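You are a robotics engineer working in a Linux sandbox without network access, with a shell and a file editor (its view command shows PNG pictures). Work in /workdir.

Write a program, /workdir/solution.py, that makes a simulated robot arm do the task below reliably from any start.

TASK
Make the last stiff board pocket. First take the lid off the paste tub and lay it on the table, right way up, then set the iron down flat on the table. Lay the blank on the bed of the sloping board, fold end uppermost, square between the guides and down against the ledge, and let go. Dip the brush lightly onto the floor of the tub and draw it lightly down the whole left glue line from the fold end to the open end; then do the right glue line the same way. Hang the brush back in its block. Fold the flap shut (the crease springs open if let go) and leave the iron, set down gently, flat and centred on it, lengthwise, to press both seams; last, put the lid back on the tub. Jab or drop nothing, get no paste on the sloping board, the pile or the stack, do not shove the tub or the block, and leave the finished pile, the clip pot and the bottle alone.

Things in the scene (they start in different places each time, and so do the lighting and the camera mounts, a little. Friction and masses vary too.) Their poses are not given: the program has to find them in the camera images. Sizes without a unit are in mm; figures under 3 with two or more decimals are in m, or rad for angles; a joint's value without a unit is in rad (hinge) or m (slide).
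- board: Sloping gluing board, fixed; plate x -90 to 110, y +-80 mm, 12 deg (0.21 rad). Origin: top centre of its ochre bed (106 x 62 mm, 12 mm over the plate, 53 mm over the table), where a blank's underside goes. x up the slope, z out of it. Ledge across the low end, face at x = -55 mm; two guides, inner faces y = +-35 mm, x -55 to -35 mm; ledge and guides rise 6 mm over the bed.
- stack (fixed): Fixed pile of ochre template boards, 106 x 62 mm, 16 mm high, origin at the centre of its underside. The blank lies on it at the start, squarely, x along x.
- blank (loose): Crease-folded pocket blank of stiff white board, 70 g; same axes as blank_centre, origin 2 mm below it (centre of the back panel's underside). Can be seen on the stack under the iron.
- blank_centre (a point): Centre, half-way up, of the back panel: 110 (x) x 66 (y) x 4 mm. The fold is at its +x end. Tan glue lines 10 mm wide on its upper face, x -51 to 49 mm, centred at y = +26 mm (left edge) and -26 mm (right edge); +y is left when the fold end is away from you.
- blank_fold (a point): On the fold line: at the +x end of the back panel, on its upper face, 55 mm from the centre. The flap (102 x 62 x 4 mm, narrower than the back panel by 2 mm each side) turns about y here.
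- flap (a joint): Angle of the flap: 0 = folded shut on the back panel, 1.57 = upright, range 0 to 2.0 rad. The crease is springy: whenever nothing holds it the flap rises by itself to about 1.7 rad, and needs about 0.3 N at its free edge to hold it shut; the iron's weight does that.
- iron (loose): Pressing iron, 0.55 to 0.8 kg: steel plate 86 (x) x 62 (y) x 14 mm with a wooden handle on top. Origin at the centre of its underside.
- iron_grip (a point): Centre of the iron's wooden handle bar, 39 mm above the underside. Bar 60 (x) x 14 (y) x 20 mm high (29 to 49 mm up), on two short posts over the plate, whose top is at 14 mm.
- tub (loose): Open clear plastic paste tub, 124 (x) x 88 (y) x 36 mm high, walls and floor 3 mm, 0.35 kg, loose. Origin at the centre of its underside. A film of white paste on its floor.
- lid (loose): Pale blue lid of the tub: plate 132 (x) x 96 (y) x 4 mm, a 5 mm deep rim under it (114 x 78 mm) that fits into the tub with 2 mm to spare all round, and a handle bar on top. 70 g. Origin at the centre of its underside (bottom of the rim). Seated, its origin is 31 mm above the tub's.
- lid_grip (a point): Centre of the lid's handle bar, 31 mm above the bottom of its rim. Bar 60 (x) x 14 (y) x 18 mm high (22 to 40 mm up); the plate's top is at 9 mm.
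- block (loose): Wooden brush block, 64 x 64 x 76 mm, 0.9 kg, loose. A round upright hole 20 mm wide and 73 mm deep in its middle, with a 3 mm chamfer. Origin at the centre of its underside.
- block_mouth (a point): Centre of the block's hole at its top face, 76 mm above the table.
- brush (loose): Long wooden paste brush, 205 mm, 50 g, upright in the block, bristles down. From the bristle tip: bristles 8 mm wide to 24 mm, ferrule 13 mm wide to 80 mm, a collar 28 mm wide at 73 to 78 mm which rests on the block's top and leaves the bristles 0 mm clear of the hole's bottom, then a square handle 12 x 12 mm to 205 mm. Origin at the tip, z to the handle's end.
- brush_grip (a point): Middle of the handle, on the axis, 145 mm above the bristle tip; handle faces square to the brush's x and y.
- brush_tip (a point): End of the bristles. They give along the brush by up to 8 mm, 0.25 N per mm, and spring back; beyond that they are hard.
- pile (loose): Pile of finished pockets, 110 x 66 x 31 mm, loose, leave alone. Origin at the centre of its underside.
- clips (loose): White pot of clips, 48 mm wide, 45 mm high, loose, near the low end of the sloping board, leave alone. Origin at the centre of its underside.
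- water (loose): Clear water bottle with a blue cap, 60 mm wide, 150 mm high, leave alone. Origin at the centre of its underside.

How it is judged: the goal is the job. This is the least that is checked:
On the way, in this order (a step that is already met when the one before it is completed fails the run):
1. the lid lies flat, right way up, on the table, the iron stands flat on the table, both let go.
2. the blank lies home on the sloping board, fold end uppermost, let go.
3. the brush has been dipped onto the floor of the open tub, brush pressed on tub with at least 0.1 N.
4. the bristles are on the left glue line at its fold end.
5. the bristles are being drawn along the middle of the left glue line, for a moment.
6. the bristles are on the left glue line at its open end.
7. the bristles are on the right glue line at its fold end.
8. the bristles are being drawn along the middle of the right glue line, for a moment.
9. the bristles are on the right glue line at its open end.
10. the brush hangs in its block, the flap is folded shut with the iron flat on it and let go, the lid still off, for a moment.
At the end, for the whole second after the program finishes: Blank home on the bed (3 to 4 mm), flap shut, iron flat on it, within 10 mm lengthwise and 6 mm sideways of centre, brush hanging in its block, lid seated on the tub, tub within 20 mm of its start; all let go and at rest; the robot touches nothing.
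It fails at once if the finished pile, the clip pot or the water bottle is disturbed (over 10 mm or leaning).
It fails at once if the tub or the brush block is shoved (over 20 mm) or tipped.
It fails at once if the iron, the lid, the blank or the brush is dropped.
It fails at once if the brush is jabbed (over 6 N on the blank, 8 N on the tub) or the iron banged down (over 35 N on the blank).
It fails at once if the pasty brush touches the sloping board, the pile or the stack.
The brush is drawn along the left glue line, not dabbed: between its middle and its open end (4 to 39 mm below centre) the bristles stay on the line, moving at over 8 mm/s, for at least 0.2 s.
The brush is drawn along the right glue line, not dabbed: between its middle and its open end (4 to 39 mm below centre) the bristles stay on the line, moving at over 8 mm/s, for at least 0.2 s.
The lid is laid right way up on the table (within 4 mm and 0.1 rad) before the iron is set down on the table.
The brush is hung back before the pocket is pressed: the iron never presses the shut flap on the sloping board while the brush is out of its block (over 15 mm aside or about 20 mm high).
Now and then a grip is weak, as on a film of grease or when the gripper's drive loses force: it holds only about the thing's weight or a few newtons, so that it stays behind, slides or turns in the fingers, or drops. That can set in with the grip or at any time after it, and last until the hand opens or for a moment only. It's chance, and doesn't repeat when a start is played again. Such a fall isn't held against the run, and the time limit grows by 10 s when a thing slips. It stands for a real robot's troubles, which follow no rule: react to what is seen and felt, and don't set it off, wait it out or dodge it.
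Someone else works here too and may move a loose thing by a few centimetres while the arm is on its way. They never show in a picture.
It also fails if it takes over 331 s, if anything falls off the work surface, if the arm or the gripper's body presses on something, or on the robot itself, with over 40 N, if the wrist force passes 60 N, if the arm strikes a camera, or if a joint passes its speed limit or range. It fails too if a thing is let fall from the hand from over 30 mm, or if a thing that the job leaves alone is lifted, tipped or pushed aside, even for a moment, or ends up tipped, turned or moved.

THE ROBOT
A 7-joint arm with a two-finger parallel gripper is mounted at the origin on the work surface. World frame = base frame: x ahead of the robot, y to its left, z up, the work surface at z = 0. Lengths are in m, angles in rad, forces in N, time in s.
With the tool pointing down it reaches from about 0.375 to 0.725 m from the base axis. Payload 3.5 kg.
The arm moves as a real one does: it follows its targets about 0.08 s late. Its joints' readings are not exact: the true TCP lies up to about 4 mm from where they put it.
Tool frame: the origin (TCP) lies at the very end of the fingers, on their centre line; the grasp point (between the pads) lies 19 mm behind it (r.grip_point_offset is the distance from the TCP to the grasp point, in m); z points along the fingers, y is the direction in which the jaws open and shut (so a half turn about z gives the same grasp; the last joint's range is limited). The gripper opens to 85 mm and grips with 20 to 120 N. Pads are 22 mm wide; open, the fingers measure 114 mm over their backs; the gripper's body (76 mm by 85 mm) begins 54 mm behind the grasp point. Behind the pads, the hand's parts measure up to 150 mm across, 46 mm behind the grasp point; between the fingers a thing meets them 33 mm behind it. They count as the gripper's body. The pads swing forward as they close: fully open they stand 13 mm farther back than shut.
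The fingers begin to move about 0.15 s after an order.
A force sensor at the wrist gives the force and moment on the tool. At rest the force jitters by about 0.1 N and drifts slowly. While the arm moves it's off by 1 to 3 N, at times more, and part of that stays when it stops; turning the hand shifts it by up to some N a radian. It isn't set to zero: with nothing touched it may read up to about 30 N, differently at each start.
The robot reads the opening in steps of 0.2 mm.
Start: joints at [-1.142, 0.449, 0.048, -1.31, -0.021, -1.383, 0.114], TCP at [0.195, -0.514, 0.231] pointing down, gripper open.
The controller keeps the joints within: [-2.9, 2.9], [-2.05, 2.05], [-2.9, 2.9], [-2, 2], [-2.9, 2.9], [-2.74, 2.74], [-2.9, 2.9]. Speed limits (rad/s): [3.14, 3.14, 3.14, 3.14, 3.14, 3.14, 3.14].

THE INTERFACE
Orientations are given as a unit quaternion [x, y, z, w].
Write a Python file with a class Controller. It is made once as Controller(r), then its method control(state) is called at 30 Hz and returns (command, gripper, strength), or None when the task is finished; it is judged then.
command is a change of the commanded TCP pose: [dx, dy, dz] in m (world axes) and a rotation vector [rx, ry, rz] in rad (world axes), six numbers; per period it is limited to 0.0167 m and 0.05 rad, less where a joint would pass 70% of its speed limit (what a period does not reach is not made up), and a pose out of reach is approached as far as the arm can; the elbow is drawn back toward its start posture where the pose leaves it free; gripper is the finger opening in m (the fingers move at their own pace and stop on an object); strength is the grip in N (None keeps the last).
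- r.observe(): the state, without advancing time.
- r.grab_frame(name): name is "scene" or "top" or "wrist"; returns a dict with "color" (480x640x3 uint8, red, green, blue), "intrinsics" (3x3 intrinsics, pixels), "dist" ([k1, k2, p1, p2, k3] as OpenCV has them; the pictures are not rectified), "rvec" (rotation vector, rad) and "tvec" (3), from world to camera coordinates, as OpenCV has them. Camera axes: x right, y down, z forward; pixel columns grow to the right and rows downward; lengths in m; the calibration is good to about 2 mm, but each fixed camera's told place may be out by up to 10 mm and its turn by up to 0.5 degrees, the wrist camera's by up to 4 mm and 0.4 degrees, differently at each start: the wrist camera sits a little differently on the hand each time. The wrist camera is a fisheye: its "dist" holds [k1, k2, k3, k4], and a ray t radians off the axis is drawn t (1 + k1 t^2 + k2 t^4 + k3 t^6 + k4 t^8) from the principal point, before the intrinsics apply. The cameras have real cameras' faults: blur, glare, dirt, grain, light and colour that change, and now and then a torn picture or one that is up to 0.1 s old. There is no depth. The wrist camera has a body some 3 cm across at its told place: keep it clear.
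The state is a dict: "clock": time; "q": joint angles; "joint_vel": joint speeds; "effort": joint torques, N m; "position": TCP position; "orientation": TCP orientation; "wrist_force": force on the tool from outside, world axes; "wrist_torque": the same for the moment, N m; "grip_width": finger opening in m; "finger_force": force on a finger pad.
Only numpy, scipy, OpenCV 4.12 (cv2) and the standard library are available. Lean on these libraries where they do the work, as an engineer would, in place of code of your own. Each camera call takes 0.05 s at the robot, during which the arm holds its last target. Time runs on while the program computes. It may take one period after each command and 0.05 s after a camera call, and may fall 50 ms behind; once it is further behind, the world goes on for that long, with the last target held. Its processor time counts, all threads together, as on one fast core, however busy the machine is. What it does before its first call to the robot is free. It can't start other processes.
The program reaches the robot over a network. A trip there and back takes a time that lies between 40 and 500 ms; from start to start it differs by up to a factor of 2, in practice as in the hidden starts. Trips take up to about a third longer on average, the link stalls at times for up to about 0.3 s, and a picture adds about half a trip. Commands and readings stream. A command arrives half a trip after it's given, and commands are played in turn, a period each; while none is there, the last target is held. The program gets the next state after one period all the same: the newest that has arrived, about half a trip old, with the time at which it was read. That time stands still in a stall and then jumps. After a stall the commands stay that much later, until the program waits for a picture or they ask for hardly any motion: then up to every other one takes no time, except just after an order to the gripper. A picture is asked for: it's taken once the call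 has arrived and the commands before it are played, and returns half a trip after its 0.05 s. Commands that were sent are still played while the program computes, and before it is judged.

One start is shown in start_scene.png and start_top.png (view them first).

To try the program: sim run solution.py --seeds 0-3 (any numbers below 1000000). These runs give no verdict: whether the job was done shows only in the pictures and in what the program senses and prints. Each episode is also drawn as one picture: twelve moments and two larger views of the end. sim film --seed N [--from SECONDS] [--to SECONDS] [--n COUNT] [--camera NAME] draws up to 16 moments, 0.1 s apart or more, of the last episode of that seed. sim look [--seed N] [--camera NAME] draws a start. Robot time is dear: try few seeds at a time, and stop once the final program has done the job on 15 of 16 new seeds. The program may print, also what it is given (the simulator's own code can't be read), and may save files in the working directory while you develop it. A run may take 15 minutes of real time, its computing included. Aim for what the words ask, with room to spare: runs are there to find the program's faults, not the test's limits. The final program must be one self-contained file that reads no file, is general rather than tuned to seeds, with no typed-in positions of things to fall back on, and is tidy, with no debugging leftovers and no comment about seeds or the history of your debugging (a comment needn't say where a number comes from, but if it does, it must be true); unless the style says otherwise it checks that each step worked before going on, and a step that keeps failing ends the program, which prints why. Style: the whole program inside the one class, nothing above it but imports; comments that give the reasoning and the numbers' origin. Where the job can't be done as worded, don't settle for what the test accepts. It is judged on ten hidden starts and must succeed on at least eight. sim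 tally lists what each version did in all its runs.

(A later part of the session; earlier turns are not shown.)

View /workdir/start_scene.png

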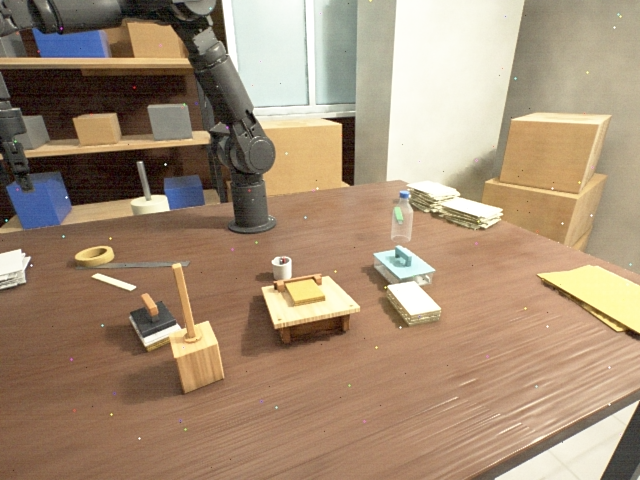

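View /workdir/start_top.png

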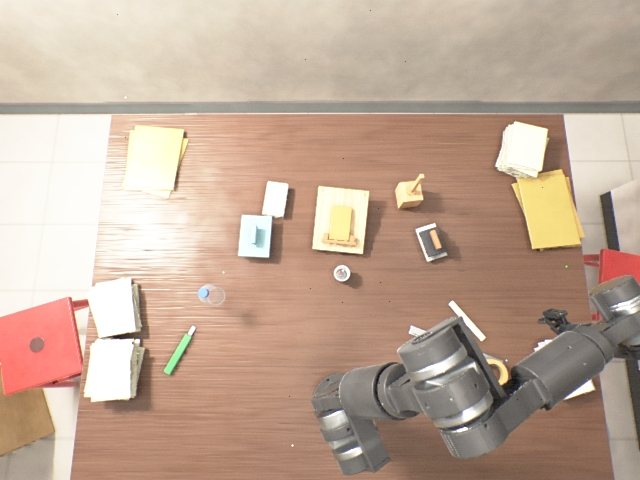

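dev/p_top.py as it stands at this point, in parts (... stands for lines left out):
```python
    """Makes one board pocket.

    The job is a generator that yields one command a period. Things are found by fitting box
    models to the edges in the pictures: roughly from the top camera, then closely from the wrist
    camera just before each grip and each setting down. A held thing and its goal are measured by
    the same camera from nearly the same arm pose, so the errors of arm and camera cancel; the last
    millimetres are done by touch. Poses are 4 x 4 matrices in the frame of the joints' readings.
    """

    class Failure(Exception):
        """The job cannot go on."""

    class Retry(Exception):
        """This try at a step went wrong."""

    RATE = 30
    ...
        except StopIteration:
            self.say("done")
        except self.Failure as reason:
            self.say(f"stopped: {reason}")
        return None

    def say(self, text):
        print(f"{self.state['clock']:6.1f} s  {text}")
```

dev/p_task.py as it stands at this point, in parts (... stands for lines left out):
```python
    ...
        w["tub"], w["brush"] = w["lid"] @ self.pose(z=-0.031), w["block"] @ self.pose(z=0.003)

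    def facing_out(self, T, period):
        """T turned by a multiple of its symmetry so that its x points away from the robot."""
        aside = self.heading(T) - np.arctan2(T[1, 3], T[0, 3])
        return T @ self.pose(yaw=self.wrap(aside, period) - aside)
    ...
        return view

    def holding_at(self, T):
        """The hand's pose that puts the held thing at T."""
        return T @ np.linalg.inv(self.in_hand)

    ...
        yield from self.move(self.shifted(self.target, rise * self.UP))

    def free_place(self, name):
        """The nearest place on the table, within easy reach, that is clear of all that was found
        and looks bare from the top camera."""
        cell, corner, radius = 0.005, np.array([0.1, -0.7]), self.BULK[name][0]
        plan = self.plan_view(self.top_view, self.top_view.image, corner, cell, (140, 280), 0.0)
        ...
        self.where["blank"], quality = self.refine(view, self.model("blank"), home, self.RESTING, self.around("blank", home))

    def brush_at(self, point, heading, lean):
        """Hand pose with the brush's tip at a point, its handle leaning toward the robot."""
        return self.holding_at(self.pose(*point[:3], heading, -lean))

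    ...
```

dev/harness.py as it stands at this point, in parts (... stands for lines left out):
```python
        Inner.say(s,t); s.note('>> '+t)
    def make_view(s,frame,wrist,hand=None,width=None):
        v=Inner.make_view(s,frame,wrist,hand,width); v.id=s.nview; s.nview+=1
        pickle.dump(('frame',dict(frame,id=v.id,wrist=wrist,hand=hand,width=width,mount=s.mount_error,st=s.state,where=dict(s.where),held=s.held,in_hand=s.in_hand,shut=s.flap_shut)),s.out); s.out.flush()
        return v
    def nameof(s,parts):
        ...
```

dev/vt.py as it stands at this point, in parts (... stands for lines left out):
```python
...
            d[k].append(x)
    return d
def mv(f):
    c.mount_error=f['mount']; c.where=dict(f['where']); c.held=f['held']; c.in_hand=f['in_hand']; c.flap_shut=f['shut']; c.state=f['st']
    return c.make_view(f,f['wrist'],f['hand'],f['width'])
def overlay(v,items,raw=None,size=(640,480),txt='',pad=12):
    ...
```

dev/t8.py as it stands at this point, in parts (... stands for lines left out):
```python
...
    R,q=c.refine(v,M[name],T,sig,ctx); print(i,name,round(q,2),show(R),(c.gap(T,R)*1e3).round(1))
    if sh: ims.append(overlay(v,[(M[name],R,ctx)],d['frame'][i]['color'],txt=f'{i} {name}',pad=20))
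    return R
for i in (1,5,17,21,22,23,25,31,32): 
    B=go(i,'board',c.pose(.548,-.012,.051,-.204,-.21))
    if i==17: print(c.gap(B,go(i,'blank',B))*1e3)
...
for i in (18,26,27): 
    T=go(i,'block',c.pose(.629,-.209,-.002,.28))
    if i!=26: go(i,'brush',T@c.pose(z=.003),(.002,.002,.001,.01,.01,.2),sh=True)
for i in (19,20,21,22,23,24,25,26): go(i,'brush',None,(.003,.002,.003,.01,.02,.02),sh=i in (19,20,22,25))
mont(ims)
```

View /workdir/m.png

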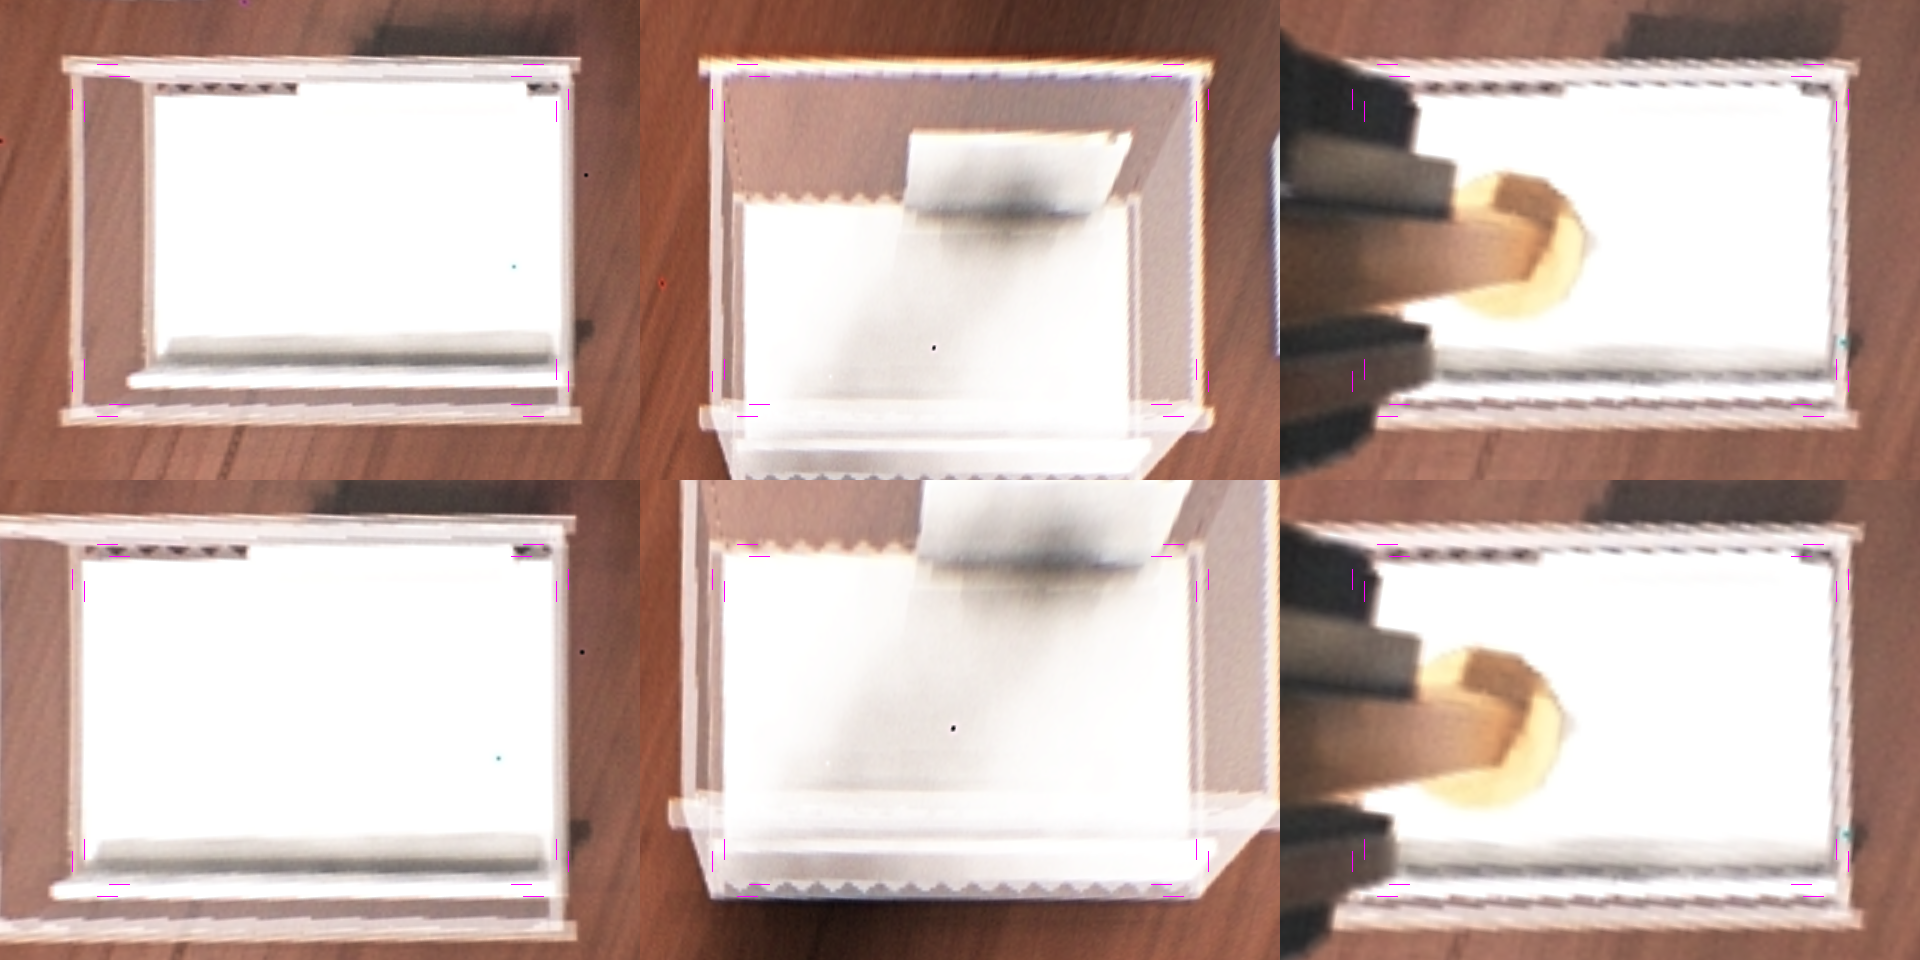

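```bash
cd /workdir; python3 - <<'E'
exec(open('dev/ed.py').read())
between(V,"            # Of the clear walls only",'            "pile": [box','''            # Only the clear tub's outline shows well; its long sides have a lip 2 mm wide.
            "tub": [box(62, 46, (34.5, 36), (165, 150, 145)), box(62, 44, (0, 34.5), (225, 205, 200))],
            "block": [box(32, 32, (0, 76), beech)],
            "brush": [box(5.7, 5.7, (80, 204.5), beech, spacing=5), disc(13.3, (73, 78), beech, sides=24)],
''')
sub(V,"blue, steel, clear = (150, 205, 220), (78, 80, 88), (190, 175, 170)","blue, steel = (150, 205, 220), (78, 80, 88)",
"[(54, 4), (54, 109), (90, 109), (61, 4)]","[(55, 4), (64, 109), (86, 109), (61, 4)]",
"count = max(1, int(1000 * length / spacing) - 1)","count = max(int(1000 * length / spacing) - 1, 6 if n == 4 and length > 0.009 else 1)")
between(V,'    def search(self','        count = np.ceil','''    def search(self, view, parts, T, half, turns, cell=0.003, taken=(), support=np.eye(4)):
        """Best match for a model slid over its support (the table unless given) by up to half from
        T and turned by each of turns. Only the directions of the colour steps count, so exposure
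        does not. taken lists (centre, radius) of places where the model cannot be."""
        T = np.linalg.inv(support) @ T
        view = SimpleNamespace(**{**vars(view), "camera": np.linalg.inv(support) @ view.camera, "fingers": []})
''')
sub(V,'''        blind = SimpleNamespace(**{**vars(view), "fingers": []})
''','','''            shift = turned @ np.linalg.inv(T)
            edges = self.edges(blind, parts, turned, [(m, shift @ P) for m, P in context], stride)''','''            edges = self.edges(view, parts, turned, (), stride)''',
"        return best, best_score","        return support @ best, best_score")
E
cat > dev/p_top.py <<'E'
    """Makes one board pocket.

    The job is a generator that yields one command a period. Things are found by fitting box
    models to the edges in the pictures: roughly from the top camera, then closely from the wrist
    camera just before each grip and each setting down. A held thing and its goal are measured by
    the same camera from nearly the same arm pose, so the errors of arm and camera largely cancel;
    the last millimetres are done by touch. Every step is checked and, if need be, done again.
    Poses are 4 x 4 matrices in the frame of the joints' readings.
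    """

    class Failure(Exception):
        """The job cannot go on."""

    class Retry(Exception):
        """This try at a step went wrong."""

    RATE = 30
    TRIES = 4
    OPEN = 0.085
    GRASP_POINT = 0.0187
    SLOPE = 0.21
    TABLE_COLOUR = (125, 90, 78)
    UP = np.array([0.0, 0.0, 1.0])
    POINT_DOWN = np.diag([1.0, -1.0, -1.0, 1.0])
    # An empty hand at this height clears the tallest thing, the hanging brush (208 mm).
    CRUISE = 0.235
    # For each thing that is carried: its width between the pads, the grip force, and how far
    # above the grip the open fingers clear it by about 20 mm while the camera looks.
    GRIPS = {"lid": (0.014, 50, 0.045), "iron": (0.014, 70, 0.045),
             "blank": (0.066, 35, 0.06), "brush": (0.012, 60, 0.06)}
    # Radius round the origin and height above it of each thing, for keeping clear of it.
    BULK = {"board": (0.13, 0.025), "stack": (0.062, 0.016), "blank": (0.064, 0.008),
            "iron": (0.053, 0.049), "lid": (0.082, 0.04), "tub": (0.076, 0.036),
            "block": (0.046, 0.076), "brush": (0.014, 0.205), "pile": (0.064, 0.031),
            "clips": (0.024, 0.045), "water": (0.03, 0.15)}
    # How far a fit may stray from its first guess (x, y, z, then turns about them): for a thing on
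    # a known surface, for one that may lie askew, and for one between the pads.
    RESTING = (0.01, 0.01, 0.0015, 0.004, 0.004, 0.1)
    ASKEW = (0.01, 0.01, 0.01, 0.15, 0.15, 0.15)
    HELD = (0.003, 0.001, 0.003, 0.006, 0.015, 0.015)
    # A fit counts when this share of the model's edge points lies on an edge of the picture.
    GOOD_FIT = 0.35

    def __init__(self, r):
        self.r = r
        self.models = self.build_models()
        self.mount_error = np.eye(4)
        self.where = {}
        self.level = 0.0                # the table's height as the arm reads it
        self.lag = 0.6                  # from a command to its showing in the readings
        self.held = self.in_hand = self.held_width = self.taken_from = self.lost = None
        self.state = self.target = self.steer = self.top_view = None
        self.forces, self.trips = deque(maxlen=10), deque(maxlen=7)
        self.opening, self.strength = self.OPEN, 50
        self.job = self.make_pocket()

    def control(self, state):
        if self.state is None or state["clock"] > self.state["clock"]:
            self.forces.append(np.array(state["wrist_force"]))
        self.state = state
        if self.target is None:
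            self.target = self.hand()
        try:
            return next(self.job), self.opening, self.strength
        except StopIteration:
            self.say("the pocket is made")
        except self.Failure as reason:
            self.say(f"stopped: {reason}")
        return None

    def say(self, text):
        print(f"{self.state['clock']:6.1f} s  {text}")

E
python3 - <<'E'
exec(open('dev/ed.py').read())
between(Mo,'    def send(self, T)','    def pause','''    def send(self, T):
        """Command pose T for one period, and watch the grip."""
        turn = Rotation.from_matrix(T[:3, :3] @ self.target[:3, :3].T).as_rotvec()
        step, self.target = np.r_[T[:3, 3] - self.target[:3, 3], turn], T
        if self.held and self.steer is not None:
            # Joint friction leaves the hand up to 1.5 mm off. Across the direction of a precise
            # stroke that is integrated away, slowly enough (1 / s) to stay stable on a slow link.
            error = ((T - self.hand()) @ self.in_hand)[:3, 3]
            step[:3] += np.clip(error - (error @ self.steer) * self.steer, -0.002, 0.002) / self.RATE
        yield step
        if self.held and self.state["grip_width"] < self.held_width - 0.006:
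            self.lose(f"the {self.held} slipped out of the fingers")

    def lose(self, reason):
        self.where[self.held] = self.hand() @ self.in_hand
        self.lost, self.held = self.held, None
        raise self.Retry(reason)

''')
between(Mo,'    def settle(self)','    def follow','''    def settle(self):
        """Wait until the readings, which come late, show the hand at rest."""
        yield from self.pause(self.lag)
        seen = []
        for _ in range(self.RATE):
            clock, position = self.state["clock"], self.hand()[:3, 3]
            seen.append((clock, position))
            before = [p for t, p in seen if t < clock - 0.2]
            if before and np.linalg.norm(position - before[-1]) < 0.0003:
                break
            yield from self.send(self.target)

''')
sub(Mo,'''        if not self.flap_shut and self.held != "blank":''','''        if not self.flap_shut() and self.held != "blank":''',
'''    def obstacles(self):''','''    def rise(self, by, speed=0.1):
        """Go straight up, less far where the arm would run out of reach."""
        while self.overreach(self.shifted(self.target, by * self.UP)) > 0 and by > 0.005:
            by -= 0.005
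        yield from self.move(self.shifted(self.target, by * self.UP), speed)

    def obstacles(self):''',
'''        height = max(self.target[2, 3], T[2, 3])
        if height > self.target[2, 3] + 0.002:
            yield from self.move(self.at_height(self.target, height))
        goal = self.at_height(T, height)
''','''        height = max(self.target[2, 3], T[2, 3])
        if not self.held and np.linalg.norm(T[:2, 3] - self.target[:2, 3]) > 0.06:
            height = max(self.CRUISE, T[2, 3])
        if height > self.target[2, 3] + 0.002:
            yield from self.rise(height - self.target[2, 3], 0.2)
        goal = self.at_height(T, height)
        while self.overreach(goal) > 0 and goal[2, 3] > T[2, 3] + 0.005:
            goal = self.shifted(goal, -0.005 * self.UP)
''','''        if height > T[2, 3]:
            yield from self.move(T)''','''        if goal[2, 3] > T[2, 3]:
            yield from self.move(T)''')
between(Mo,'    def feel(','    def set_fingers','''    def feel(self, direction, travel, limit, overrun=0.001):
        """Creep along direction until the wrist feels limit newtons, or for the whole travel.

        The speed is such that the hand runs on by overrun before the late readings stop it; the
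        arm gives about 8 N a millimetre. It then returns to where the touch was felt. Gives the
        distance to that place, or None if nothing was felt.
        """
        yield from self.settle()
        zero, start, origin = self.force(8), self.target, self.hand()[:3, 3]
        speed, sent, felt = overrun / self.lag, 0.0, None
        self.steer = direction
        for _ in range(round((1.5 * travel / speed + 2) * self.RATE)):
            gone = (self.hand()[:3, 3] - origin) @ direction
            if (zero - self.force(3)) @ direction > limit:
                felt = gone
                break
            if gone > travel:
                break
            # If the link stalls or the arm sticks, the command waits for the readings.
            sent = max(sent, min(sent + speed / self.RATE, gone + overrun + 0.0012, travel + 0.001))
            yield from self.send(self.shifted(start, sent * direction))
        self.steer = None
        if felt is not None:
            yield from self.move(self.shifted(start, felt * direction))
        return felt

''')
between(Mo,'    # ------------------------------------------------------------------- looking',None,'''    # ------------------------------------------------------------------- looking

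    def look(self, camera="wrist"):
        # The arm runs 0.08 s late and a picture may be 0.1 s old.
        yield from self.pause(0.35)
        asked = self.state["clock"]
        frame = self.r.grab_frame(camera)
        self.state = self.r.observe()
        # A picture takes about as long as a command takes to show in the readings.
        self.trips.append(self.state["clock"] - asked)
        self.lag = float(np.clip(np.median(self.trips) + 0.05, 0.3, 1.0))
        # All commands have been played by now, so what the arm did not reach can be written off;
        # by half only if it is small enough to be friction.
        error = self.gap(self.target, self.hand())
        self.target = self.target @ self.nudge(error * (0.5 if np.linalg.norm(error[:3]) < 0.002 else 1))
        if self.held:
            self.where[self.held] = self.hand() @ self.in_hand
        return self.make_view(frame, camera == "wrist", self.hand(), self.state["grip_width"])

    def flap_shut(self):
        x, y, z = self.gap(self.where["blank"], self.where["iron"])[:3]
        return abs(x) < 0.06 and abs(y) < 0.045 and -0.002 < z < 0.03

    def model(self, name):
        return self.models["shut blank" if name == "blank" and self.flap_shut() else name]

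    def around(self, name, T):
        """The posed models near T that may hide the named thing or show behind it."""
        return [(self.model(other), P) for other, P in self.where.items()
                if other not in (name, self.lost) and np.linalg.norm(P[:2, 3] - T[:2, 3]) < 0.17]

    def fit(self, view, name, T, sigma=RESTING, **options):
        return self.refine(view, self.model(name), T, sigma, self.around(name, T), **options)

    def riders(self, name):
        """What goes along when the named thing is moved."""
        def near(other, distance):
            return other not in (self.held, self.lost) and np.linalg.norm(
                self.gap(self.where[name], self.where[other])[:2]) < distance

        if name == "iron" and self.flap_shut() and near("stack", 0.02):
            return ["blank"]
        return [other for other in {"lid": ["tub"], "block": ["brush"]}.get(name, []) if near(other, 0.012)]

    def spot(self, view, name, half=0.06, turn=0.4):
        """Search for a resting thing near where it was and fit it. Gives how far it has moved, or
        None if it does not show."""
        was, riders = dict(self.where), self.riders(name)
        pattern = "iron on blank" if "blank" in riders else "back panel" if name == "blank" else name
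        guess = was[name]
        T, _ = self.search(view, self.models[pattern], guess, half, np.arange(-turn, turn + 0.01, 0.08),
                           support=guess)
        for other in riders:
            self.where[other] = T @ np.linalg.inv(guess) @ was[other]
        self.where[name] = T
        T, quality = self.fit(view, name, T, self.ASKEW if name == self.lost else self.RESTING)
        if quality < self.GOOD_FIT:
            self.where = was
            return None
        for other in [name, *riders]:
            self.where[other] = T @ np.linalg.inv(guess) @ was[other]
        return np.linalg.norm(T[:3, 3] - guess[:3, 3])

    def calibrate_wrist(self):
        """Find how the camera sits on the hand from where the pads show, at three openings."""
        shifts = []
        for opening in (0.06, 0.04, 0.025):
            self.opening = opening
            yield from self.pause(0.35)
            view = yield from self.look()
            parts = view.fingers[0][0]
            view.fingers = [(parts[2:], view.hand)]
            T, quality = self.refine(view, parts[:2], view.hand, [0.003] * 3 + [0.001] * 3,
                                     self.around("pads", view.hand), radii=(12, 8, 5, 3, 2.5))
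            if quality > 0.55:
                shifts.append(view.camera[:3, :3].T @ (view.hand[:3, 3] - T[:3, 3]))
        yield from self.set_fingers(self.OPEN)
        if not shifts:
            raise self.Retry("the pads do not show in the wrist camera")
        self.mount_error = self.mount_error @ self.pose(*np.median(shifts, axis=0))

    def survey(self):
        view = self.top_view = yield from self.look("top")
        half_turn, taken = np.arange(-1.5, 1.6, 0.1), []
        heights = {"board": 0.053, "lid": 0.031, "iron": 0.024}
        # The most distinct things first; the place of each is closed to the rest.
        for name, turns in (("board", np.arange(-0.6, 0.61, 0.06)), ("lid", half_turn), ("pile", half_turn),
                            ("block", np.arange(-0.75, 0.8, 0.15)), ("iron", half_turn),
                            ("clips", [0]), ("water", [0])):
            # The search covers all of the table that the arm can work on.
            middle = self.pose(0.52, 0, heights.get(name, 0), pitch=-self.SLOPE * (name == "board"))
            self.where[name], _ = self.search(view, self.models["iron on blank" if name == "iron" else name],
                                              middle, (0.27, 0.5), turns, 0.004, taken)
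            taken.append((self.where[name][:2, 3], self.BULK[name][0] + 0.01))
        for name, carrier, z in (("blank", "iron", -0.008), ("stack", "iron", -0.024),
                                 ("tub", "lid", -0.031), ("brush", "block", 0.003)):
            self.where[name] = self.where[carrier] @ self.pose(z=z)

        board = self.where["board"]
        over_board = self.pose(*board[:2, 3], 0.15, self.heading(board)) @ self.POINT_DOWN
        yield from self.travel(over_board @ self.pose(-0.05, 0, -0.12))
        view = yield from self.look()
        for name in ("board", "lid", "pile", "block", "iron"):
            if self.spot(view, name) is None and self.spot(view, name, half=0.15, turn=0.8) is None:
                raise self.Retry(f"the {name} does not show")
        self.where["stack"] = self.where["blank"] @ self.pose(z=-0.016)
        yield from self.move(over_board)
        yield from self.calibrate_wrist()
        view = yield from self.look()
        board = self.pose(*self.where["board"][:2, 3], 0.053, self.heading(self.where["board"]), -self.SLOPE)
        board, quality = self.fit(view, "board", board, (0.01, 0.01, 0.004, 0.004, 0.004, 0.05),
                                  radii=(12, 8, 5, 3, 2.5, 2.5))
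        if quality < self.GOOD_FIT:
            raise self.Retry("the board does not show")
        self.where["board"], self.level = board, board[2, 3] - 0.053
        heights.update(blank=0.016, brush=0.003)
        for name in set(self.where) - {"board"}:
            T = self.where[name]
            self.where[name] = self.pose(*T[:2, 3], self.level + heights.get(name, 0), self.heading(T))

    def seek(self, name):
        """Look for a thing that fell from the hand, on every surface that it may have landed on."""
        last = self.where[name]
        heading = self.heading(last)
        above = self.pose(*last[:2, 3], 0.2, heading) @ self.pose(-0.03) @ self.POINT_DOWN
        yield from self.travel(above)
        view = yield from self.look()
        supports = [self.pose(z=self.level)]
        surfaces = {"lid": {"tub": (0.031,)}, "iron": {"blank": (0.008,), "board": (-0.012,)},
                    "blank": {"stack": (0.016,), "board": (-0.012, 0.0)}}[name]
        supports += [self.where[other] @ self.pose(z=z) for other, heights in surfaces.items() for z in heights
                     if np.linalg.norm(self.where[other][:2, 3] - last[:2, 3]) < 0.2]
        fits = []
        for support in supports:
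            x, y = self.gap(support, last)[:2]
            guess = support @ self.pose(x, y, 0, heading - self.heading(support))
            T, _ = self.search(view, self.models["back panel" if name == "blank" else name], guess, 0.12,
                               np.arange(-0.9, 0.91, 0.09), support=support)
            parts, context = self.models[name], self.around(name, T)
            T, quality = self.refine(view, parts, T, self.RESTING, context)
            # A thing more often lies flat than askew, so that fit gets a small bonus.
            fits.append((quality + 0.08, T))
            fits.append(self.refine(view, parts, T, self.ASKEW, context, (14, 10, 8, 5, 3, 2.5, 2.5))[::-1])
        quality, T = max(fits, key=lambda fit: fit[0])
        if quality < self.GOOD_FIT:
            raise self.Retry(f"the {name} is not to be seen")
        self.where[name] = T

''')
E
cat > dev/p_task.py <<'E'
    # ------------------------------------------------------------------ handling

    def facing_out(self, T, period):
        """T turned by a multiple of its symmetry so that its x points away from the robot."""
        aside = self.heading(T) - np.arctan2(T[1, 3], T[0, 3])
        return T @ self.pose(yaw=self.wrap(aside, period) - aside)

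    def grip_pose(self, name, T):
        if name == "brush":
            # The palm is 33 mm behind the grasp point, so the handle is gripped 23 mm below its end.
            # The hand leans back so that the arm can lift the brush out of a far block.
            return T @ self.pose(z=0.182, pitch=-0.15) @ self.pose(z=-self.GRASP_POINT) @ self.POINT_DOWN
        # The finger tips stay 7 mm over the plates of lid and iron, and pass the blank's underside
        # by 5 mm, where it overhangs the stack and the bed.
        z = {"lid": 0.016, "iron": 0.021, "blank": -0.005 - self.setback(0.066)}[name]
        return T @ self.pose(z=z) @ self.POINT_DOWN

    def hover(self, name):
        T = self.where[name]
        return self.shifted(self.grip_pose(name, T), self.GRIPS[name][2] * T[:3, 2])

    def find(self, name):
        """Hover over a thing and measure it, and again if it was not where it had been."""
        if name == self.lost and name != "brush":
            yield from self.seek(name)
        if name == "brush":
            self.where[name] = self.facing_out(self.where["block"], np.pi / 2) @ self.pose(z=0.003)
        subject = "block" if name == "brush" else name
        for _ in range(self.TRIES):
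            yield from self.travel(self.hover(name))
            view = yield from self.look()
            moved = self.spot(view, subject)
            if moved is None:
                moved = self.spot(view, subject, half=0.11, turn=0.8)
            if moved is None:
                continue
            if name == "brush":
                self.where[name] = self.facing_out(self.where["block"], np.pi / 2) @ self.pose(z=0.003)
            if moved < 0.012:
                break
        else:
            self.lost = name
            raise self.Retry(f"the {name} is not where it should be")
        if name == "brush":
            self.where[name], quality = self.fit(view, name, self.where[name],
                                                 (0.002, 0.002, 0.001, 0.008, 0.008, 0.03))
            if quality < self.GOOD_FIT:
                raise self.Retry("the brush is not in its block")
        if "blank" in self.riders(name):
            self.where["blank"], _ = self.fit(view, "blank", self.where["blank"])
            self.where["stack"] = self.where["blank"] @ self.pose(z=-0.016)
        self.lost = None

    def grip(self, name):
        """Take hold of a thing that has just been found."""
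        width, self.strength, _ = self.GRIPS[name]
        T = self.where[name]
        grip = self.grip_pose(name, T)
        yield from self.move(self.shifted(grip, 0.035 * T[:3, 2]))
        if name == "blank" and not self.overhangs(T):
            yield from self.reach_down(grip)
        else:
            yield from self.move(grip, 0.08)
        # Someone may have moved it while the hand came down.
        view = yield from self.look()
        seen, quality = self.fit(view, name, T, (0.004, 0.004, 0.001, 0.004, 0.004, 0.02))
        if quality < 0.25 or np.linalg.norm(seen[:3, 3] - T[:3, 3]) > 0.005:
            raise self.Retry(f"the {name} is not between the fingers")
        yield from self.set_fingers(0.0)
        if abs(self.state["grip_width"] - width) > 0.005:
            raise self.Retry(f"the fingers stopped at {1000 * self.state['grip_width']:.0f} mm on the {name}")
        if self.grip_is_weak():
            raise self.Retry(f"the grip on the {name} is weak")
        self.held, self.held_width, self.taken_from = name, self.state["grip_width"], T
        # The pads centre the thing and turn it square to them.
        x, _, z, _, pitch, _ = self.gap(self.hand() @ self.POINT_DOWN, T)
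        self.in_hand = self.POINT_DOWN @ self.pose(x, 0, z, pitch=pitch)

    def overhangs(self, T):
        """Whether a blank at T lies squarely on the stack or the bed, with room for the finger tips."""
        offsets = (self.gap(self.where["stack"] @ self.pose(z=0.016), T), self.gap(self.where["board"], T))
        return any(np.all(np.abs(offset[[1, 2, 5]]) < (0.006, 0.007, 0.1)) for offset in offsets)

    def reach_down(self, grip):
        """Lower the open fingers beside a blank that may lie flat on something wider than itself."""
        down = grip[:3, 2]
        yield from self.set_fingers(0.078)
        yield from self.move(self.shifted(grip, -0.008 * down), 0.08)
        if (yield from self.feel(down, 0.008, 2.0)) is not None:
            # The pads swing forward as they close.
            yield from self.move(self.shifted(
                self.target, (self.setback(0.066) - self.setback(0.078) - 0.0005) * down))

    def grip_is_weak(self):
        return self.state["finger_force"] < 0.4 * self.strength

    def measure_hold(self, view):
        """The held thing's pose in the hand, and the quality of that fit."""
        name, to_hand = self.held, np.linalg.inv(view.hand)
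        T, quality = self.fit(view, name, view.hand @ self.in_hand, self.HELD)
        if quality < 0.45 or self.has_slipped(to_hand @ T):
            # Between flat pads a thing can only slide and swing: try those.
            def support(P):
                edges = self.edges(view, self.model(name), P, context, 2)
                if len(edges.local) < 8:
                    return 0.0
                return np.mean(self.match_edges(view, edges, P, 3)[1])

            context = self.around(name, T)
            pivot = view.hand @ self.pose(z=-self.GRASP_POINT)
            guesses = [pivot @ self.pose(pitch=swing) @ self.pose(z=self.GRASP_POINT + slide) @ self.in_hand
                       for swing in np.arange(-0.6, 0.61, 0.05) for slide in np.arange(-0.008, 0.033, 0.008)]
            for guess in sorted(guesses, key=support)[-4:]:
                other, better = self.fit(view, name, guess, np.multiply(self.HELD, (2, 1, 2, 1, 3, 1)))
                if better > quality + 0.1:
                    T, quality = other, better - 0.1
        return to_hand @ T, quality

    def has_slipped(self, in_hand):
        change = self.gap(self.in_hand, in_hand)
        return np.linalg.norm(change[:3]) > 0.0045 or abs(change[4]) > (0.07 if self.held == "iron" else 0.04)

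    def check_hold(self):
        """Look at the held thing; a weak grip, or one in which it has moved, ends the try."""
        view = yield from self.look()
        in_hand, quality = self.measure_hold(view)
        if quality < 0.25:
            raise self.Retry(f"the {self.held} does not show in the hand")
        slipped = self.has_slipped(in_hand)
        # Lid and blank show sharply enough to improve on what was known at the grip.
        if slipped or self.held in ("lid", "blank"):
            self.in_hand = in_hand
            self.where[self.held] = view.hand @ in_hand
        if slipped:
            raise self.Retry(f"the {self.held} has moved in the fingers")
        if self.grip_is_weak():
            raise self.Retry(f"the grip on the {self.held} is weak")
        return view

    def holding_at(self, T):
        """The hand's pose that puts the held thing at T."""
        return T @ np.linalg.inv(self.in_hand)

    def lift_clear(self):
        """Lift the held thing off what it was taken from."""
        name, T = self.held, self.where[self.held]
        # The flap follows the iron up until it stands upright; the brush has 73 mm in its hole.
        by = {"lid": 0.03, "iron": 0.115 if self.flap_shut() else 0.03, "blank": 0.035, "brush": 0.088}[name]
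        if name == "blank":
            by = max(by, self.level + 0.085 - T[2, 3])
        yield from self.move(self.shifted(self.target, 0.012 * T[:3, 2]), 0.05)
        yield from self.rise(by - 0.012)

    def let_go(self):
        """Open the hand and rise to where the camera sees the thing. Gives that view."""
        name, self.held = self.held, None
        self.where[name] = self.hand() @ self.in_hand
        yield from self.set_fingers(self.OPEN)
        yield from self.move(self.shifted(self.target, self.GRIPS[name][2] * self.where[name][:3, 2]), 0.15)
        return (yield from self.look())

    def room(self, name, places):
        """Space between a thing laid at each of places (or the open hand round it) and all else."""
        radius = self.BULK[name][0]
        return np.min([np.linalg.norm(places - centre, axis=-1) - size - max(radius, 0.08 * (top > 0.06))
                       for other, centre, size, top in self.obstacles() if other != name], axis=0)

    def free_place(self, name):
        """The nearest place on the table, within easy reach, that is clear of all that was found
        and looked bare from the top camera."""
        cell, corner, shape = 0.005, np.array([0.1, -0.7]), (140, 280)
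        plan = self.plan_view(self.top_view, self.top_view.image, corner, cell, shape, 0.0)
        steps = cv2.morphologyEx(cv2.GaussianBlur(plan, (0, 0), 1.2), cv2.MORPH_GRADIENT, np.ones((3, 3)))
        size = 2 * round((self.BULK[name][0] + 0.015) / cell) + 1
        clutter = cv2.dilate(steps.max(2), cv2.getStructuringElement(cv2.MORPH_ELLIPSE, (size, size)))
        places = corner + cell * np.dstack(np.meshgrid(*map(np.arange, shape)))
        reach = np.linalg.norm(places, axis=2)
        # Grain and shadows stay under 20 grey levels; each level more costs as much as 5 mm of way.
        cost = np.linalg.norm(places - self.where[name][:2, 3], axis=2) + 0.005 * np.maximum(clutter - 20, 0)
        cost[(reach < 0.46) | (reach > 0.67) | (self.room(name, places) < 0.025)] = np.inf
        if not np.isfinite(cost.min()):
            raise self.Failure(f"there is no free place for the {name}")
        return self.pose(*places.reshape(-1, 2)[cost.argmin()], self.level, self.heading(self.where[name]))

    def set_on_table(self):
        """Carry the held thing to a free place and set it down. Gives the view afterwards."""
        place = self.free_place(self.held)
        yield from self.travel(self.holding_at(place @ self.pose(z=0.03)))
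        view = yield from self.look()
        in_hand, quality = self.measure_hold(view)
        if quality > self.GOOD_FIT and self.has_slipped(in_hand):
            self.in_hand = in_hand
        # The finger tips stand out below a blank and are the first to touch.
        start = 0.012 if self.held == "blank" else 0.006
        yield from self.move(self.holding_at(place @ self.pose(z=start)), 0.08)
        yield from self.feel(-self.UP, start + 0.005, 2.0)
        return (yield from self.let_go())

    def recover(self):
        """After a try that went wrong: put down what is still held, and open the hand."""
        self.steer = None
        if self.held:
            yield from self.settle()
            name = self.held
            if name == "brush":
                yield from self.hang_brush()
                return
            self.where[name] = self.hand() @ self.in_hand
            yield from self.rise(max(0.01, self.level + 0.085 - self.where[name][2, 3]))
            yield from self.set_on_table()
            self.lost = name
        elif self.lost or self.opening < self.OPEN:
            yield from self.settle()
            yield from self.set_fingers(self.OPEN)
            yield from self.rise(0.05)

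    # ---------------------------------------------------------------------- task

    def lies_aside(self, name):
        T = self.where[name]
        return abs(T[2, 3] - self.level) < 0.005 and T[2, 2] > np.cos(0.06) and self.room(name, T[:2, 3]) > 0

    def lay_aside(self, name):
        yield from self.find(name)
        if self.lies_aside(name):
            return
        yield from self.grip(name)
        yield from self.lift_clear()
        if name == "lid":
            yield from self.check_hold()
        view = yield from self.set_on_table()
        if self.spot(view, name, half=0.02, turn=0.16) is None or not self.lies_aside(name):
            self.lost = name
            raise self.Retry(f"the {name} does not lie flat on the table")

    def measure_blank(self, view):
        """Fit board and blank in one view. Gives whether the blank lies home."""
        board, quality = self.fit(view, "board", self.where["board"], (0.002, 0.002, 0.002, 0.004, 0.004, 0.005))
        if quality < self.GOOD_FIT:
            board = self.where["board"]
        blank, quality = self.fit(view, "blank", board, (0.005, 0.003, 0.001, 0.004, 0.004, 0.02))
        x, y, z, _, _, yaw = self.gap(board, blank)
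        self.where["board"], self.where["blank"] = board, board @ self.pose(x, y, 0, yaw)
        return quality > self.GOOD_FIT and x < 0.0025 and abs(y) < 0.0028 and abs(z) < 0.003 and abs(yaw) < 0.04

    def lay_blank(self):
        yield from self.find("blank")
        yield from self.grip("blank")
        yield from self.lift_clear()
        yield from self.check_hold()
        home = self.where["board"]
        yield from self.travel(self.holding_at(home @ self.pose(0.003, 0, 0.03)))
        view = yield from self.check_hold()
        # The flap hides the board's ends, so only its sideways place can be brought up to date.
        seen, quality = self.fit(view, "board", home, (0.0001, 0.002, 0.001, 0.002, 0.0001, 0.002), radii=(4, 3, 2.5))
        if quality > self.GOOD_FIT:
            home = seen
        # Down between the guides (6 mm high) 3 mm short of the ledge, then along to the ledge.
        normal = home[:3, 2]
        yield from self.move(self.holding_at(home @ self.pose(0.003, 0, 0.009)), 0.08)
        felt = yield from self.feel(-normal, 0.013, 1.5)
        if felt is not None and felt < 0.0055:
            yield from self.move(self.shifted(self.target, 0.02 * normal), 0.05)
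            raise self.Retry("the blank caught on a guide")
        yield from self.move(self.shifted(self.target, 0.0015 * normal))
        yield from self.feel(-home[:3, 0], 0.006, 1.2, 0.0007)
        yield from self.move(self.shifted(self.target, -0.0012 * normal))
        view = yield from self.let_go()
        if not self.measure_blank(view):
            self.lost = "blank"
            raise self.Retry("the blank does not lie home")

    def brush_at(self, tip, heading, lean=0.0):
        """Hand pose with the brush's tip at a point, its handle leaning toward the robot."""
        return self.holding_at(self.pose(*tip[:3], heading, -lean))

    def touch_with_brush(self, normal, gap):
        """From gap over a surface, press the bristles in by about half of their 8 mm.

        They give 0.25 N a millimetre, so 0.6 N is felt 2.4 mm in. Gives how far the hand went.
        """
        felt = yield from self.feel(-normal, gap + 0.007, 0.6, 0.0014)
        if felt is None:
            yield from self.move(self.shifted(self.target, 0.012 * normal), 0.05)
            raise self.Retry("the bristles met nothing")
        yield from self.move(self.shifted(self.target, -0.0013 * normal))
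        return felt + 0.0013

    def lift_brush(self, normal):
        """Lift the bristles off, and check by the force that goes away that they were pressed."""
        yield from self.settle()
        pressed = self.force(8)
        yield from self.move(self.shifted(self.target, 0.012 * normal), 0.03)
        yield from self.settle()
        if (pressed - self.force(8)) @ normal < 0.3:
            raise self.Retry("the bristles were not pressed on")

    def dip(self):
        heading = self.heading(self.where["board"])
        # Aimed a little beyond the middle, the hand hides less of the tub.
        yield from self.travel(self.brush_at(self.where["tub"] @ [-0.015, 0, 0.06, 1], heading))
        view = yield from self.check_hold()
        if self.spot(view, "tub") is None:
            raise self.Retry("the open tub does not show")
        floor = self.at_height(self.where["tub"], self.level + 0.003)[:3, 3]
        yield from self.move(self.brush_at(floor + 0.045 * self.UP, heading))
        yield from self.move(self.brush_at(floor + 0.007 * self.UP, heading), 0.08)
        yield from self.touch_with_brush(self.UP, 0.007)
        yield from self.lift_brush(self.UP)
        yield from self.rise(0.08)

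    def draw_line(self, y):
        """Draw the brush down the glue line at y. The line runs from x = 49 to -51 mm and the
        bristles are 8 mm wide; they stop 5 mm short of the ledge.

        At the fold the brush leans away from the flap, to clear it with its collar. It
        straightens on the way down, or the arm would fold too tightly at the open end.
        """
        blank = self.where["blank"]
        heading, normal = self.heading(blank), blank[:3, 2]

        def stroke(s, z):
            return self.brush_at(blank @ [0.045 - 0.091 * s, y, 0.004 + z, 1], heading, 0.28 - 0.2 * s)

        yield from self.move(stroke(0, 0.018))
        yield from self.move(stroke(0, 0.006), 0.05)
        z = 0.006 - (yield from self.touch_with_brush(normal, 0.006))
        yield from self.pause(0.3)
        self.steer = blank[:3, 0]
        yield from self.follow(lambda s: stroke(s, z), 3.2)
        self.steer = None
        yield from self.lift_brush(normal)
        yield from self.move(stroke(1, 0.02), 0.05)
        yield from self.check_hold()

    def paste(self):
        yield from self.find("brush")
        yield from self.grip("brush")
        yield from self.lift_clear()
        yield from self.check_hold()
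        yield from self.dip()
        board = self.where["board"]
        yield from self.travel(self.brush_at(board @ [-0.01, 0, 0.035, 1], self.heading(board), 0.15))
        view = yield from self.check_hold()
        # The hand is far higher than when it laid the blank, so the board is measured afresh.
        seen, quality = self.fit(view, "board", board, (0.002, 0.002, 0.001, 0.003, 0.003, 0.004))
        if quality > self.GOOD_FIT:
            self.where["board"], self.where["blank"] = seen, seen @ np.linalg.inv(board) @ self.where["blank"]
        for y in (0.026, -0.026):
            yield from self.draw_line(y)

    def hang_brush(self):
        def hanging():
            return self.facing_out(self.where["block"], np.pi / 2) @ self.pose(z=0.003)

        tip = self.hand() @ self.in_hand
        if np.linalg.norm(tip[:2, 3] - hanging()[:2, 3]) > 0.008:
            yield from self.rise(max(0.003, self.level + 0.095 - tip[2, 3]))
        for _ in range(self.TRIES):
            yield from self.travel(self.holding_at(hanging() @ self.pose(z=0.088)))
            view = yield from self.look()
            in_hand, quality = self.measure_hold(view)
            slipped = quality > self.GOOD_FIT and self.has_slipped(in_hand)
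            if slipped:
                self.in_hand = in_hand
                self.where["brush"] = view.hand @ in_hand
            moved = self.spot(view, "block")
            if moved is not None and moved < 0.012 and not slipped:
                break
        else:
            raise self.Retry("cannot line the brush up with its block")
        # The mouth is 73 mm above the hanging tip. In the hole the bristles' give covers the overrun.
        yield from self.move(self.holding_at(hanging() @ self.pose(z=0.079)), 0.08)
        felt = yield from self.feel(-self.UP, 0.072, 2.5, 0.007)
        if felt is not None and felt < 0.05:
            yield from self.rise(felt + 0.01)
            raise self.Retry("the brush caught on the way into its block")
        if felt is None:
            yield from self.feel(-self.UP, 0.012, 2.0)
        view = yield from self.let_go()
        self.spot(view, "block", half=0.012, turn=0.08)
        self.where["brush"], quality = self.fit(view, "brush", hanging(), (0.002, 0.002, 0.002, 0.01, 0.01, 0.03))
        if quality < self.GOOD_FIT:
            raise self.Retry("the brush does not hang in its block")

    def put_brush_away(self):
        if not self.held:
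            yield from self.find("brush")
        else:
            yield from self.hang_brush()

    def press(self):
        """Shut the flap with the iron's near bottom edge and leave the iron on it."""
        yield from self.find("iron")
        yield from self.grip("iron")
        yield from self.lift_clear()
        yield from self.check_hold()
        blank = self.where["blank"]

        def folding(s):
            # The edge (43 mm from the iron's centre) circles the fold, from behind the open flap to
            # 10 mm over shut. It slides outward as it goes, so it drags the blank toward the ledge.
            angle, radius = 1.95 - 1.85 * s, 0.08 + 0.016 * s
            return self.holding_at(blank @ self.pose(0.098 - radius * np.cos(angle), 0, 0.008 + radius * np.sin(angle)))

        # Over the top of the flap (106 mm) and down behind it.
        behind = self.holding_at(blank @ self.pose(0.13, 0, 0.122))
        yield from self.travel(self.shifted(behind, -0.08 * self.pose(yaw=self.heading(blank))[:3, 0]))
        yield from self.move(behind)
        yield from self.move(folding(0))
        yield from self.follow(folding, 2.6)
        view = yield from self.check_hold()
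        board = self.where["board"]
        seen, quality = self.fit(view, "board", board, (0.002, 0.002, 0.001, 0.003, 0.003, 0.004))
        if quality > self.GOOD_FIT:
            self.where["board"], self.where["blank"] = seen, seen @ np.linalg.inv(board) @ blank
        # Midway between the centres of the back panel and of the flap.
        goal = self.where["blank"] @ self.pose(0.002, 0, 0.008)
        yield from self.move(self.holding_at(goal @ self.pose(z=0.0055)), 0.03)
        yield from self.feel(-goal[:3, 2], 0.011, 3.0)
        view = yield from self.let_go()
        self.where["iron"], quality = self.fit(view, "iron", goal)
        offset = self.gap(goal, self.where["iron"])
        if quality < self.GOOD_FIT or np.any(np.abs(offset[[0, 1, 2, 5]]) > (0.006, 0.004, 0.005, 0.08)):
            self.lost = "iron"
            raise self.Retry("the iron does not lie centred on the flap")
        if not self.measure_blank(view):
            raise self.Retry("the blank has left its place")

    def close_tub(self):
        over_tub = self.grip_pose("lid", self.facing_out(self.where["tub"], np.pi) @ self.pose(z=0.08))
        yield from self.travel(over_tub)
        view = yield from self.look()
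        if self.lost != "lid" and self.spot(view, "tub") is None:
            raise self.Retry("the open tub does not show")
        yield from self.find("lid")
        yield from self.grip("lid")
        yield from self.lift_clear()
        yield from self.rise(max(0.003, self.level + 0.06 - (self.target @ self.in_hand)[2, 3]))
        # The lid hides the tub from above, so the last look is from beside it.
        tub = self.where["tub"]
        side = np.sign(self.gap(tub, self.where["lid"])[1])
        yield from self.travel(self.holding_at(tub @ self.pose(0, 0.125 * side, 0.06)))
        view = yield from self.check_hold()
        moved = self.spot(view, "tub")
        if moved is not None and moved < 0.004:
            self.where["tub"] = tub
        seat = self.at_height(self.where["tub"], self.level + 0.031)
        yield from self.move(self.holding_at(seat @ self.pose(z=0.025)))
        yield from self.move(self.holding_at(seat @ self.pose(z=0.009)), 0.08)
        yield from self.feel(-self.UP, 0.013, 1.5)
        view = yield from self.let_go()
        self.where["lid"], quality = self.fit(view, "lid", seat, (0.004, 0.004, 0.003, 0.03, 0.03, 0.03))
        offset = self.gap(seat, self.where["lid"])
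        # On the rim the lid would stand up to 5 mm higher, or tilt by 0.04 rad or more.
        if quality < self.GOOD_FIT or np.any(np.abs(offset[:5]) > (0.004, 0.004, 0.003, 0.025, 0.025)):
            self.lost = "lid"
            raise self.Retry("the lid is not seated")

    def attempt(self, what, step, *arguments):
        for count in range(self.TRIES):
            try:
                if count:
                    yield from self.recover()
                yield from step(*arguments)
                self.say(f"done: {what}")
                return
            except self.Retry as reason:
                self.say(f"try {count + 1} to {what} failed: {reason}")
        raise self.Failure(f"could not {what} in {self.TRIES} tries")

    def make_pocket(self):
        yield from self.attempt("find the things", self.survey)
        yield from self.attempt("lay the lid on the table", self.lay_aside, "lid")
        yield from self.attempt("set the iron on the table", self.lay_aside, "iron")
        yield from self.attempt("lay the blank on the bed", self.lay_blank)
        yield from self.attempt("paste both lines", self.paste)
        yield from self.attempt("hang up the brush", self.put_brush_away)
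        yield from self.attempt("press the pocket", self.press)
        yield from self.attempt("close the tub", self.close_tub)
        yield from self.rise(0.06, 0.2)
        yield from self.settle()
E
python3 - <<'E'
exec(open('dev/ed.py').read())
sub('dev/harness.py',",shut=s.flap_shut",",lost=s.lost,level=s.level")
sub('dev/vt.py',"c.flap_shut=f['shut']; ","c.lost=f.get('lost'); c.level=f.get('level',-.002); ")
open('dev/harness.py','a').write('''    def feel(s,d,travel,limit,*a,**k):
        t=s.state['clock']; r=yield from Inner.feel(s,d,travel,limit,*a,**k)
        s.note(f"  feel {s.held} travel={travel*1e3:.1f} felt={r if r is None else round(r*1e3,2)} lag={s.lag:.2f} took {s.state['clock']-t:.1f}"); return r
    def lift_brush(s,n):
        yield from s.settle(); a=s.force(8); yield from Inner.lift_brush(s,n); s.note(f"  pressed {(a-s.force(8))@n:.2f}")
''')
sub('dev/harness.py','''    def lift_brush(s,n):
        yield from s.settle(); a=s.force(8); yield from Inner.lift_brush(s,n); s.note(f"  pressed {(a-s.force(8))@n:.2f}")
''','''    def force(s,n):
        f=Inner.force(s,n)
        if n==8 and s.held=='brush': s.note(f"  force {f}")
        return f
''')
E
sh dev/build.sh; python3 - <<'E'
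s=open('dev/t8.py').read().replace("for i in (19,20,21","#").replace("for i in (1,5,17,21,22,23,25,31,32)","for i in (17,)")
exec(s)
E
```

```text
17 board 0.73 [548.1 -11.8  51.  -11.5 -12.   -0. ] [ 0.   0.2 -0.   0.3  1.   2.7]
17 blank 0.99 [548.8 -12.2  50.9 -11.8 -12.    0.1] [ 0.8 -0.3 -0.3  1.5  0.3 -3.9]
[ 0.81 -0.28 -0.25  1.5   0.27 -3.88]
8 tub 0.96 [498.5 294.2  -4.  -20.4  -0.1   0.3] [-1.1 -1.3 -2.   4.9 -0.9 -0.1]
9 tub 0.97 [498.5 294.3  -3.8 -20.4  -0.1   0.2] [-1.2 -1.1 -1.8  4.  -0.9 -0. ]
20 tub 0.98 [499.9 296.   -3.4 -20.4  -0.   -0. ] [-0.5  0.9 -1.4 -0.1 -0.  -0.5]
33 tub 0.96 [499.3 295.1  -3.  -20.5   0.1  -0. ] [-0.7 -0.2 -1.  -0.3  1.9 -0.9]
34 tub 0.97 [498.5 294.3  -3.8 -20.4  -0.    0.2] [-1.2 -1.1 -1.8  4.  -0.8 -0.1]
6 lid 0.9 [499.7 294.9  28.  -20.4   0.1   0. ] [-0.2 -0.2 -1.   0.2  2.6  0.4]
10 shut blank 0.99 [ 486.3 -251.6   14.3    8.8    0.1   -0. ] [-0.7  0.   0.3 -0.1  1.   3.2]
14 blank 0.58 [ 486.3 -251.6   14.4    8.6    0.     0. ] [-0.7  0.1  0.4  0.5  0.2  0.7]
15 blank 0.98 [ 487.3 -251.5   78.5    8.4    0.1    0.1] [-0.  -0.  -3.1 -0.2  0.1 -3.9]
10 iron 0.53 [ 487.  -251.2   21.     8.3   -0.    -0.1] [ 0.1  0.3 -1.  -1.  -0.4 -4.7]
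13 iron 0.39 [ 534.3 -378.7   -3.5    6.4    0.    -0. ] [ -0.6   0.4  -1.5  -0.5   0.2 -27.4]
28 iron 0.49 [ 535.1 -378.7   -3.6    6.7    0.    -0.1] [  0.2   0.3  -1.6  -0.9   0.1 -22.3]
18 block 0.81 [ 629.3 -208.4   -2.1   16.2    0.1   -0. ] [ 0.5  0.4 -0.1 -0.5  1.9  2.4]
18 brush 0.84 [ 630.6 -209.3    0.7   12.6   -0.     0.2] [  1.   -1.2  -0.2   3.8  -2.3 -62.8]
26 block 0.89 [ 629.6 -208.4   -2.2   16.2    0.2   -0. ] [ 0.7  0.4 -0.2 -0.2  2.7  2.8]
27 block 0.99 [ 629.2 -208.3   -2.    16.1    0.2    0.1] [ 0.4  0.6 -0.   1.8  3.1  1.8]
27 brush 0.64 [ 630.5 -207.8    0.9   19.8    0.4    0.3] [ 1.4  0.2 -0.1  3.4  3.7 63.2]
```

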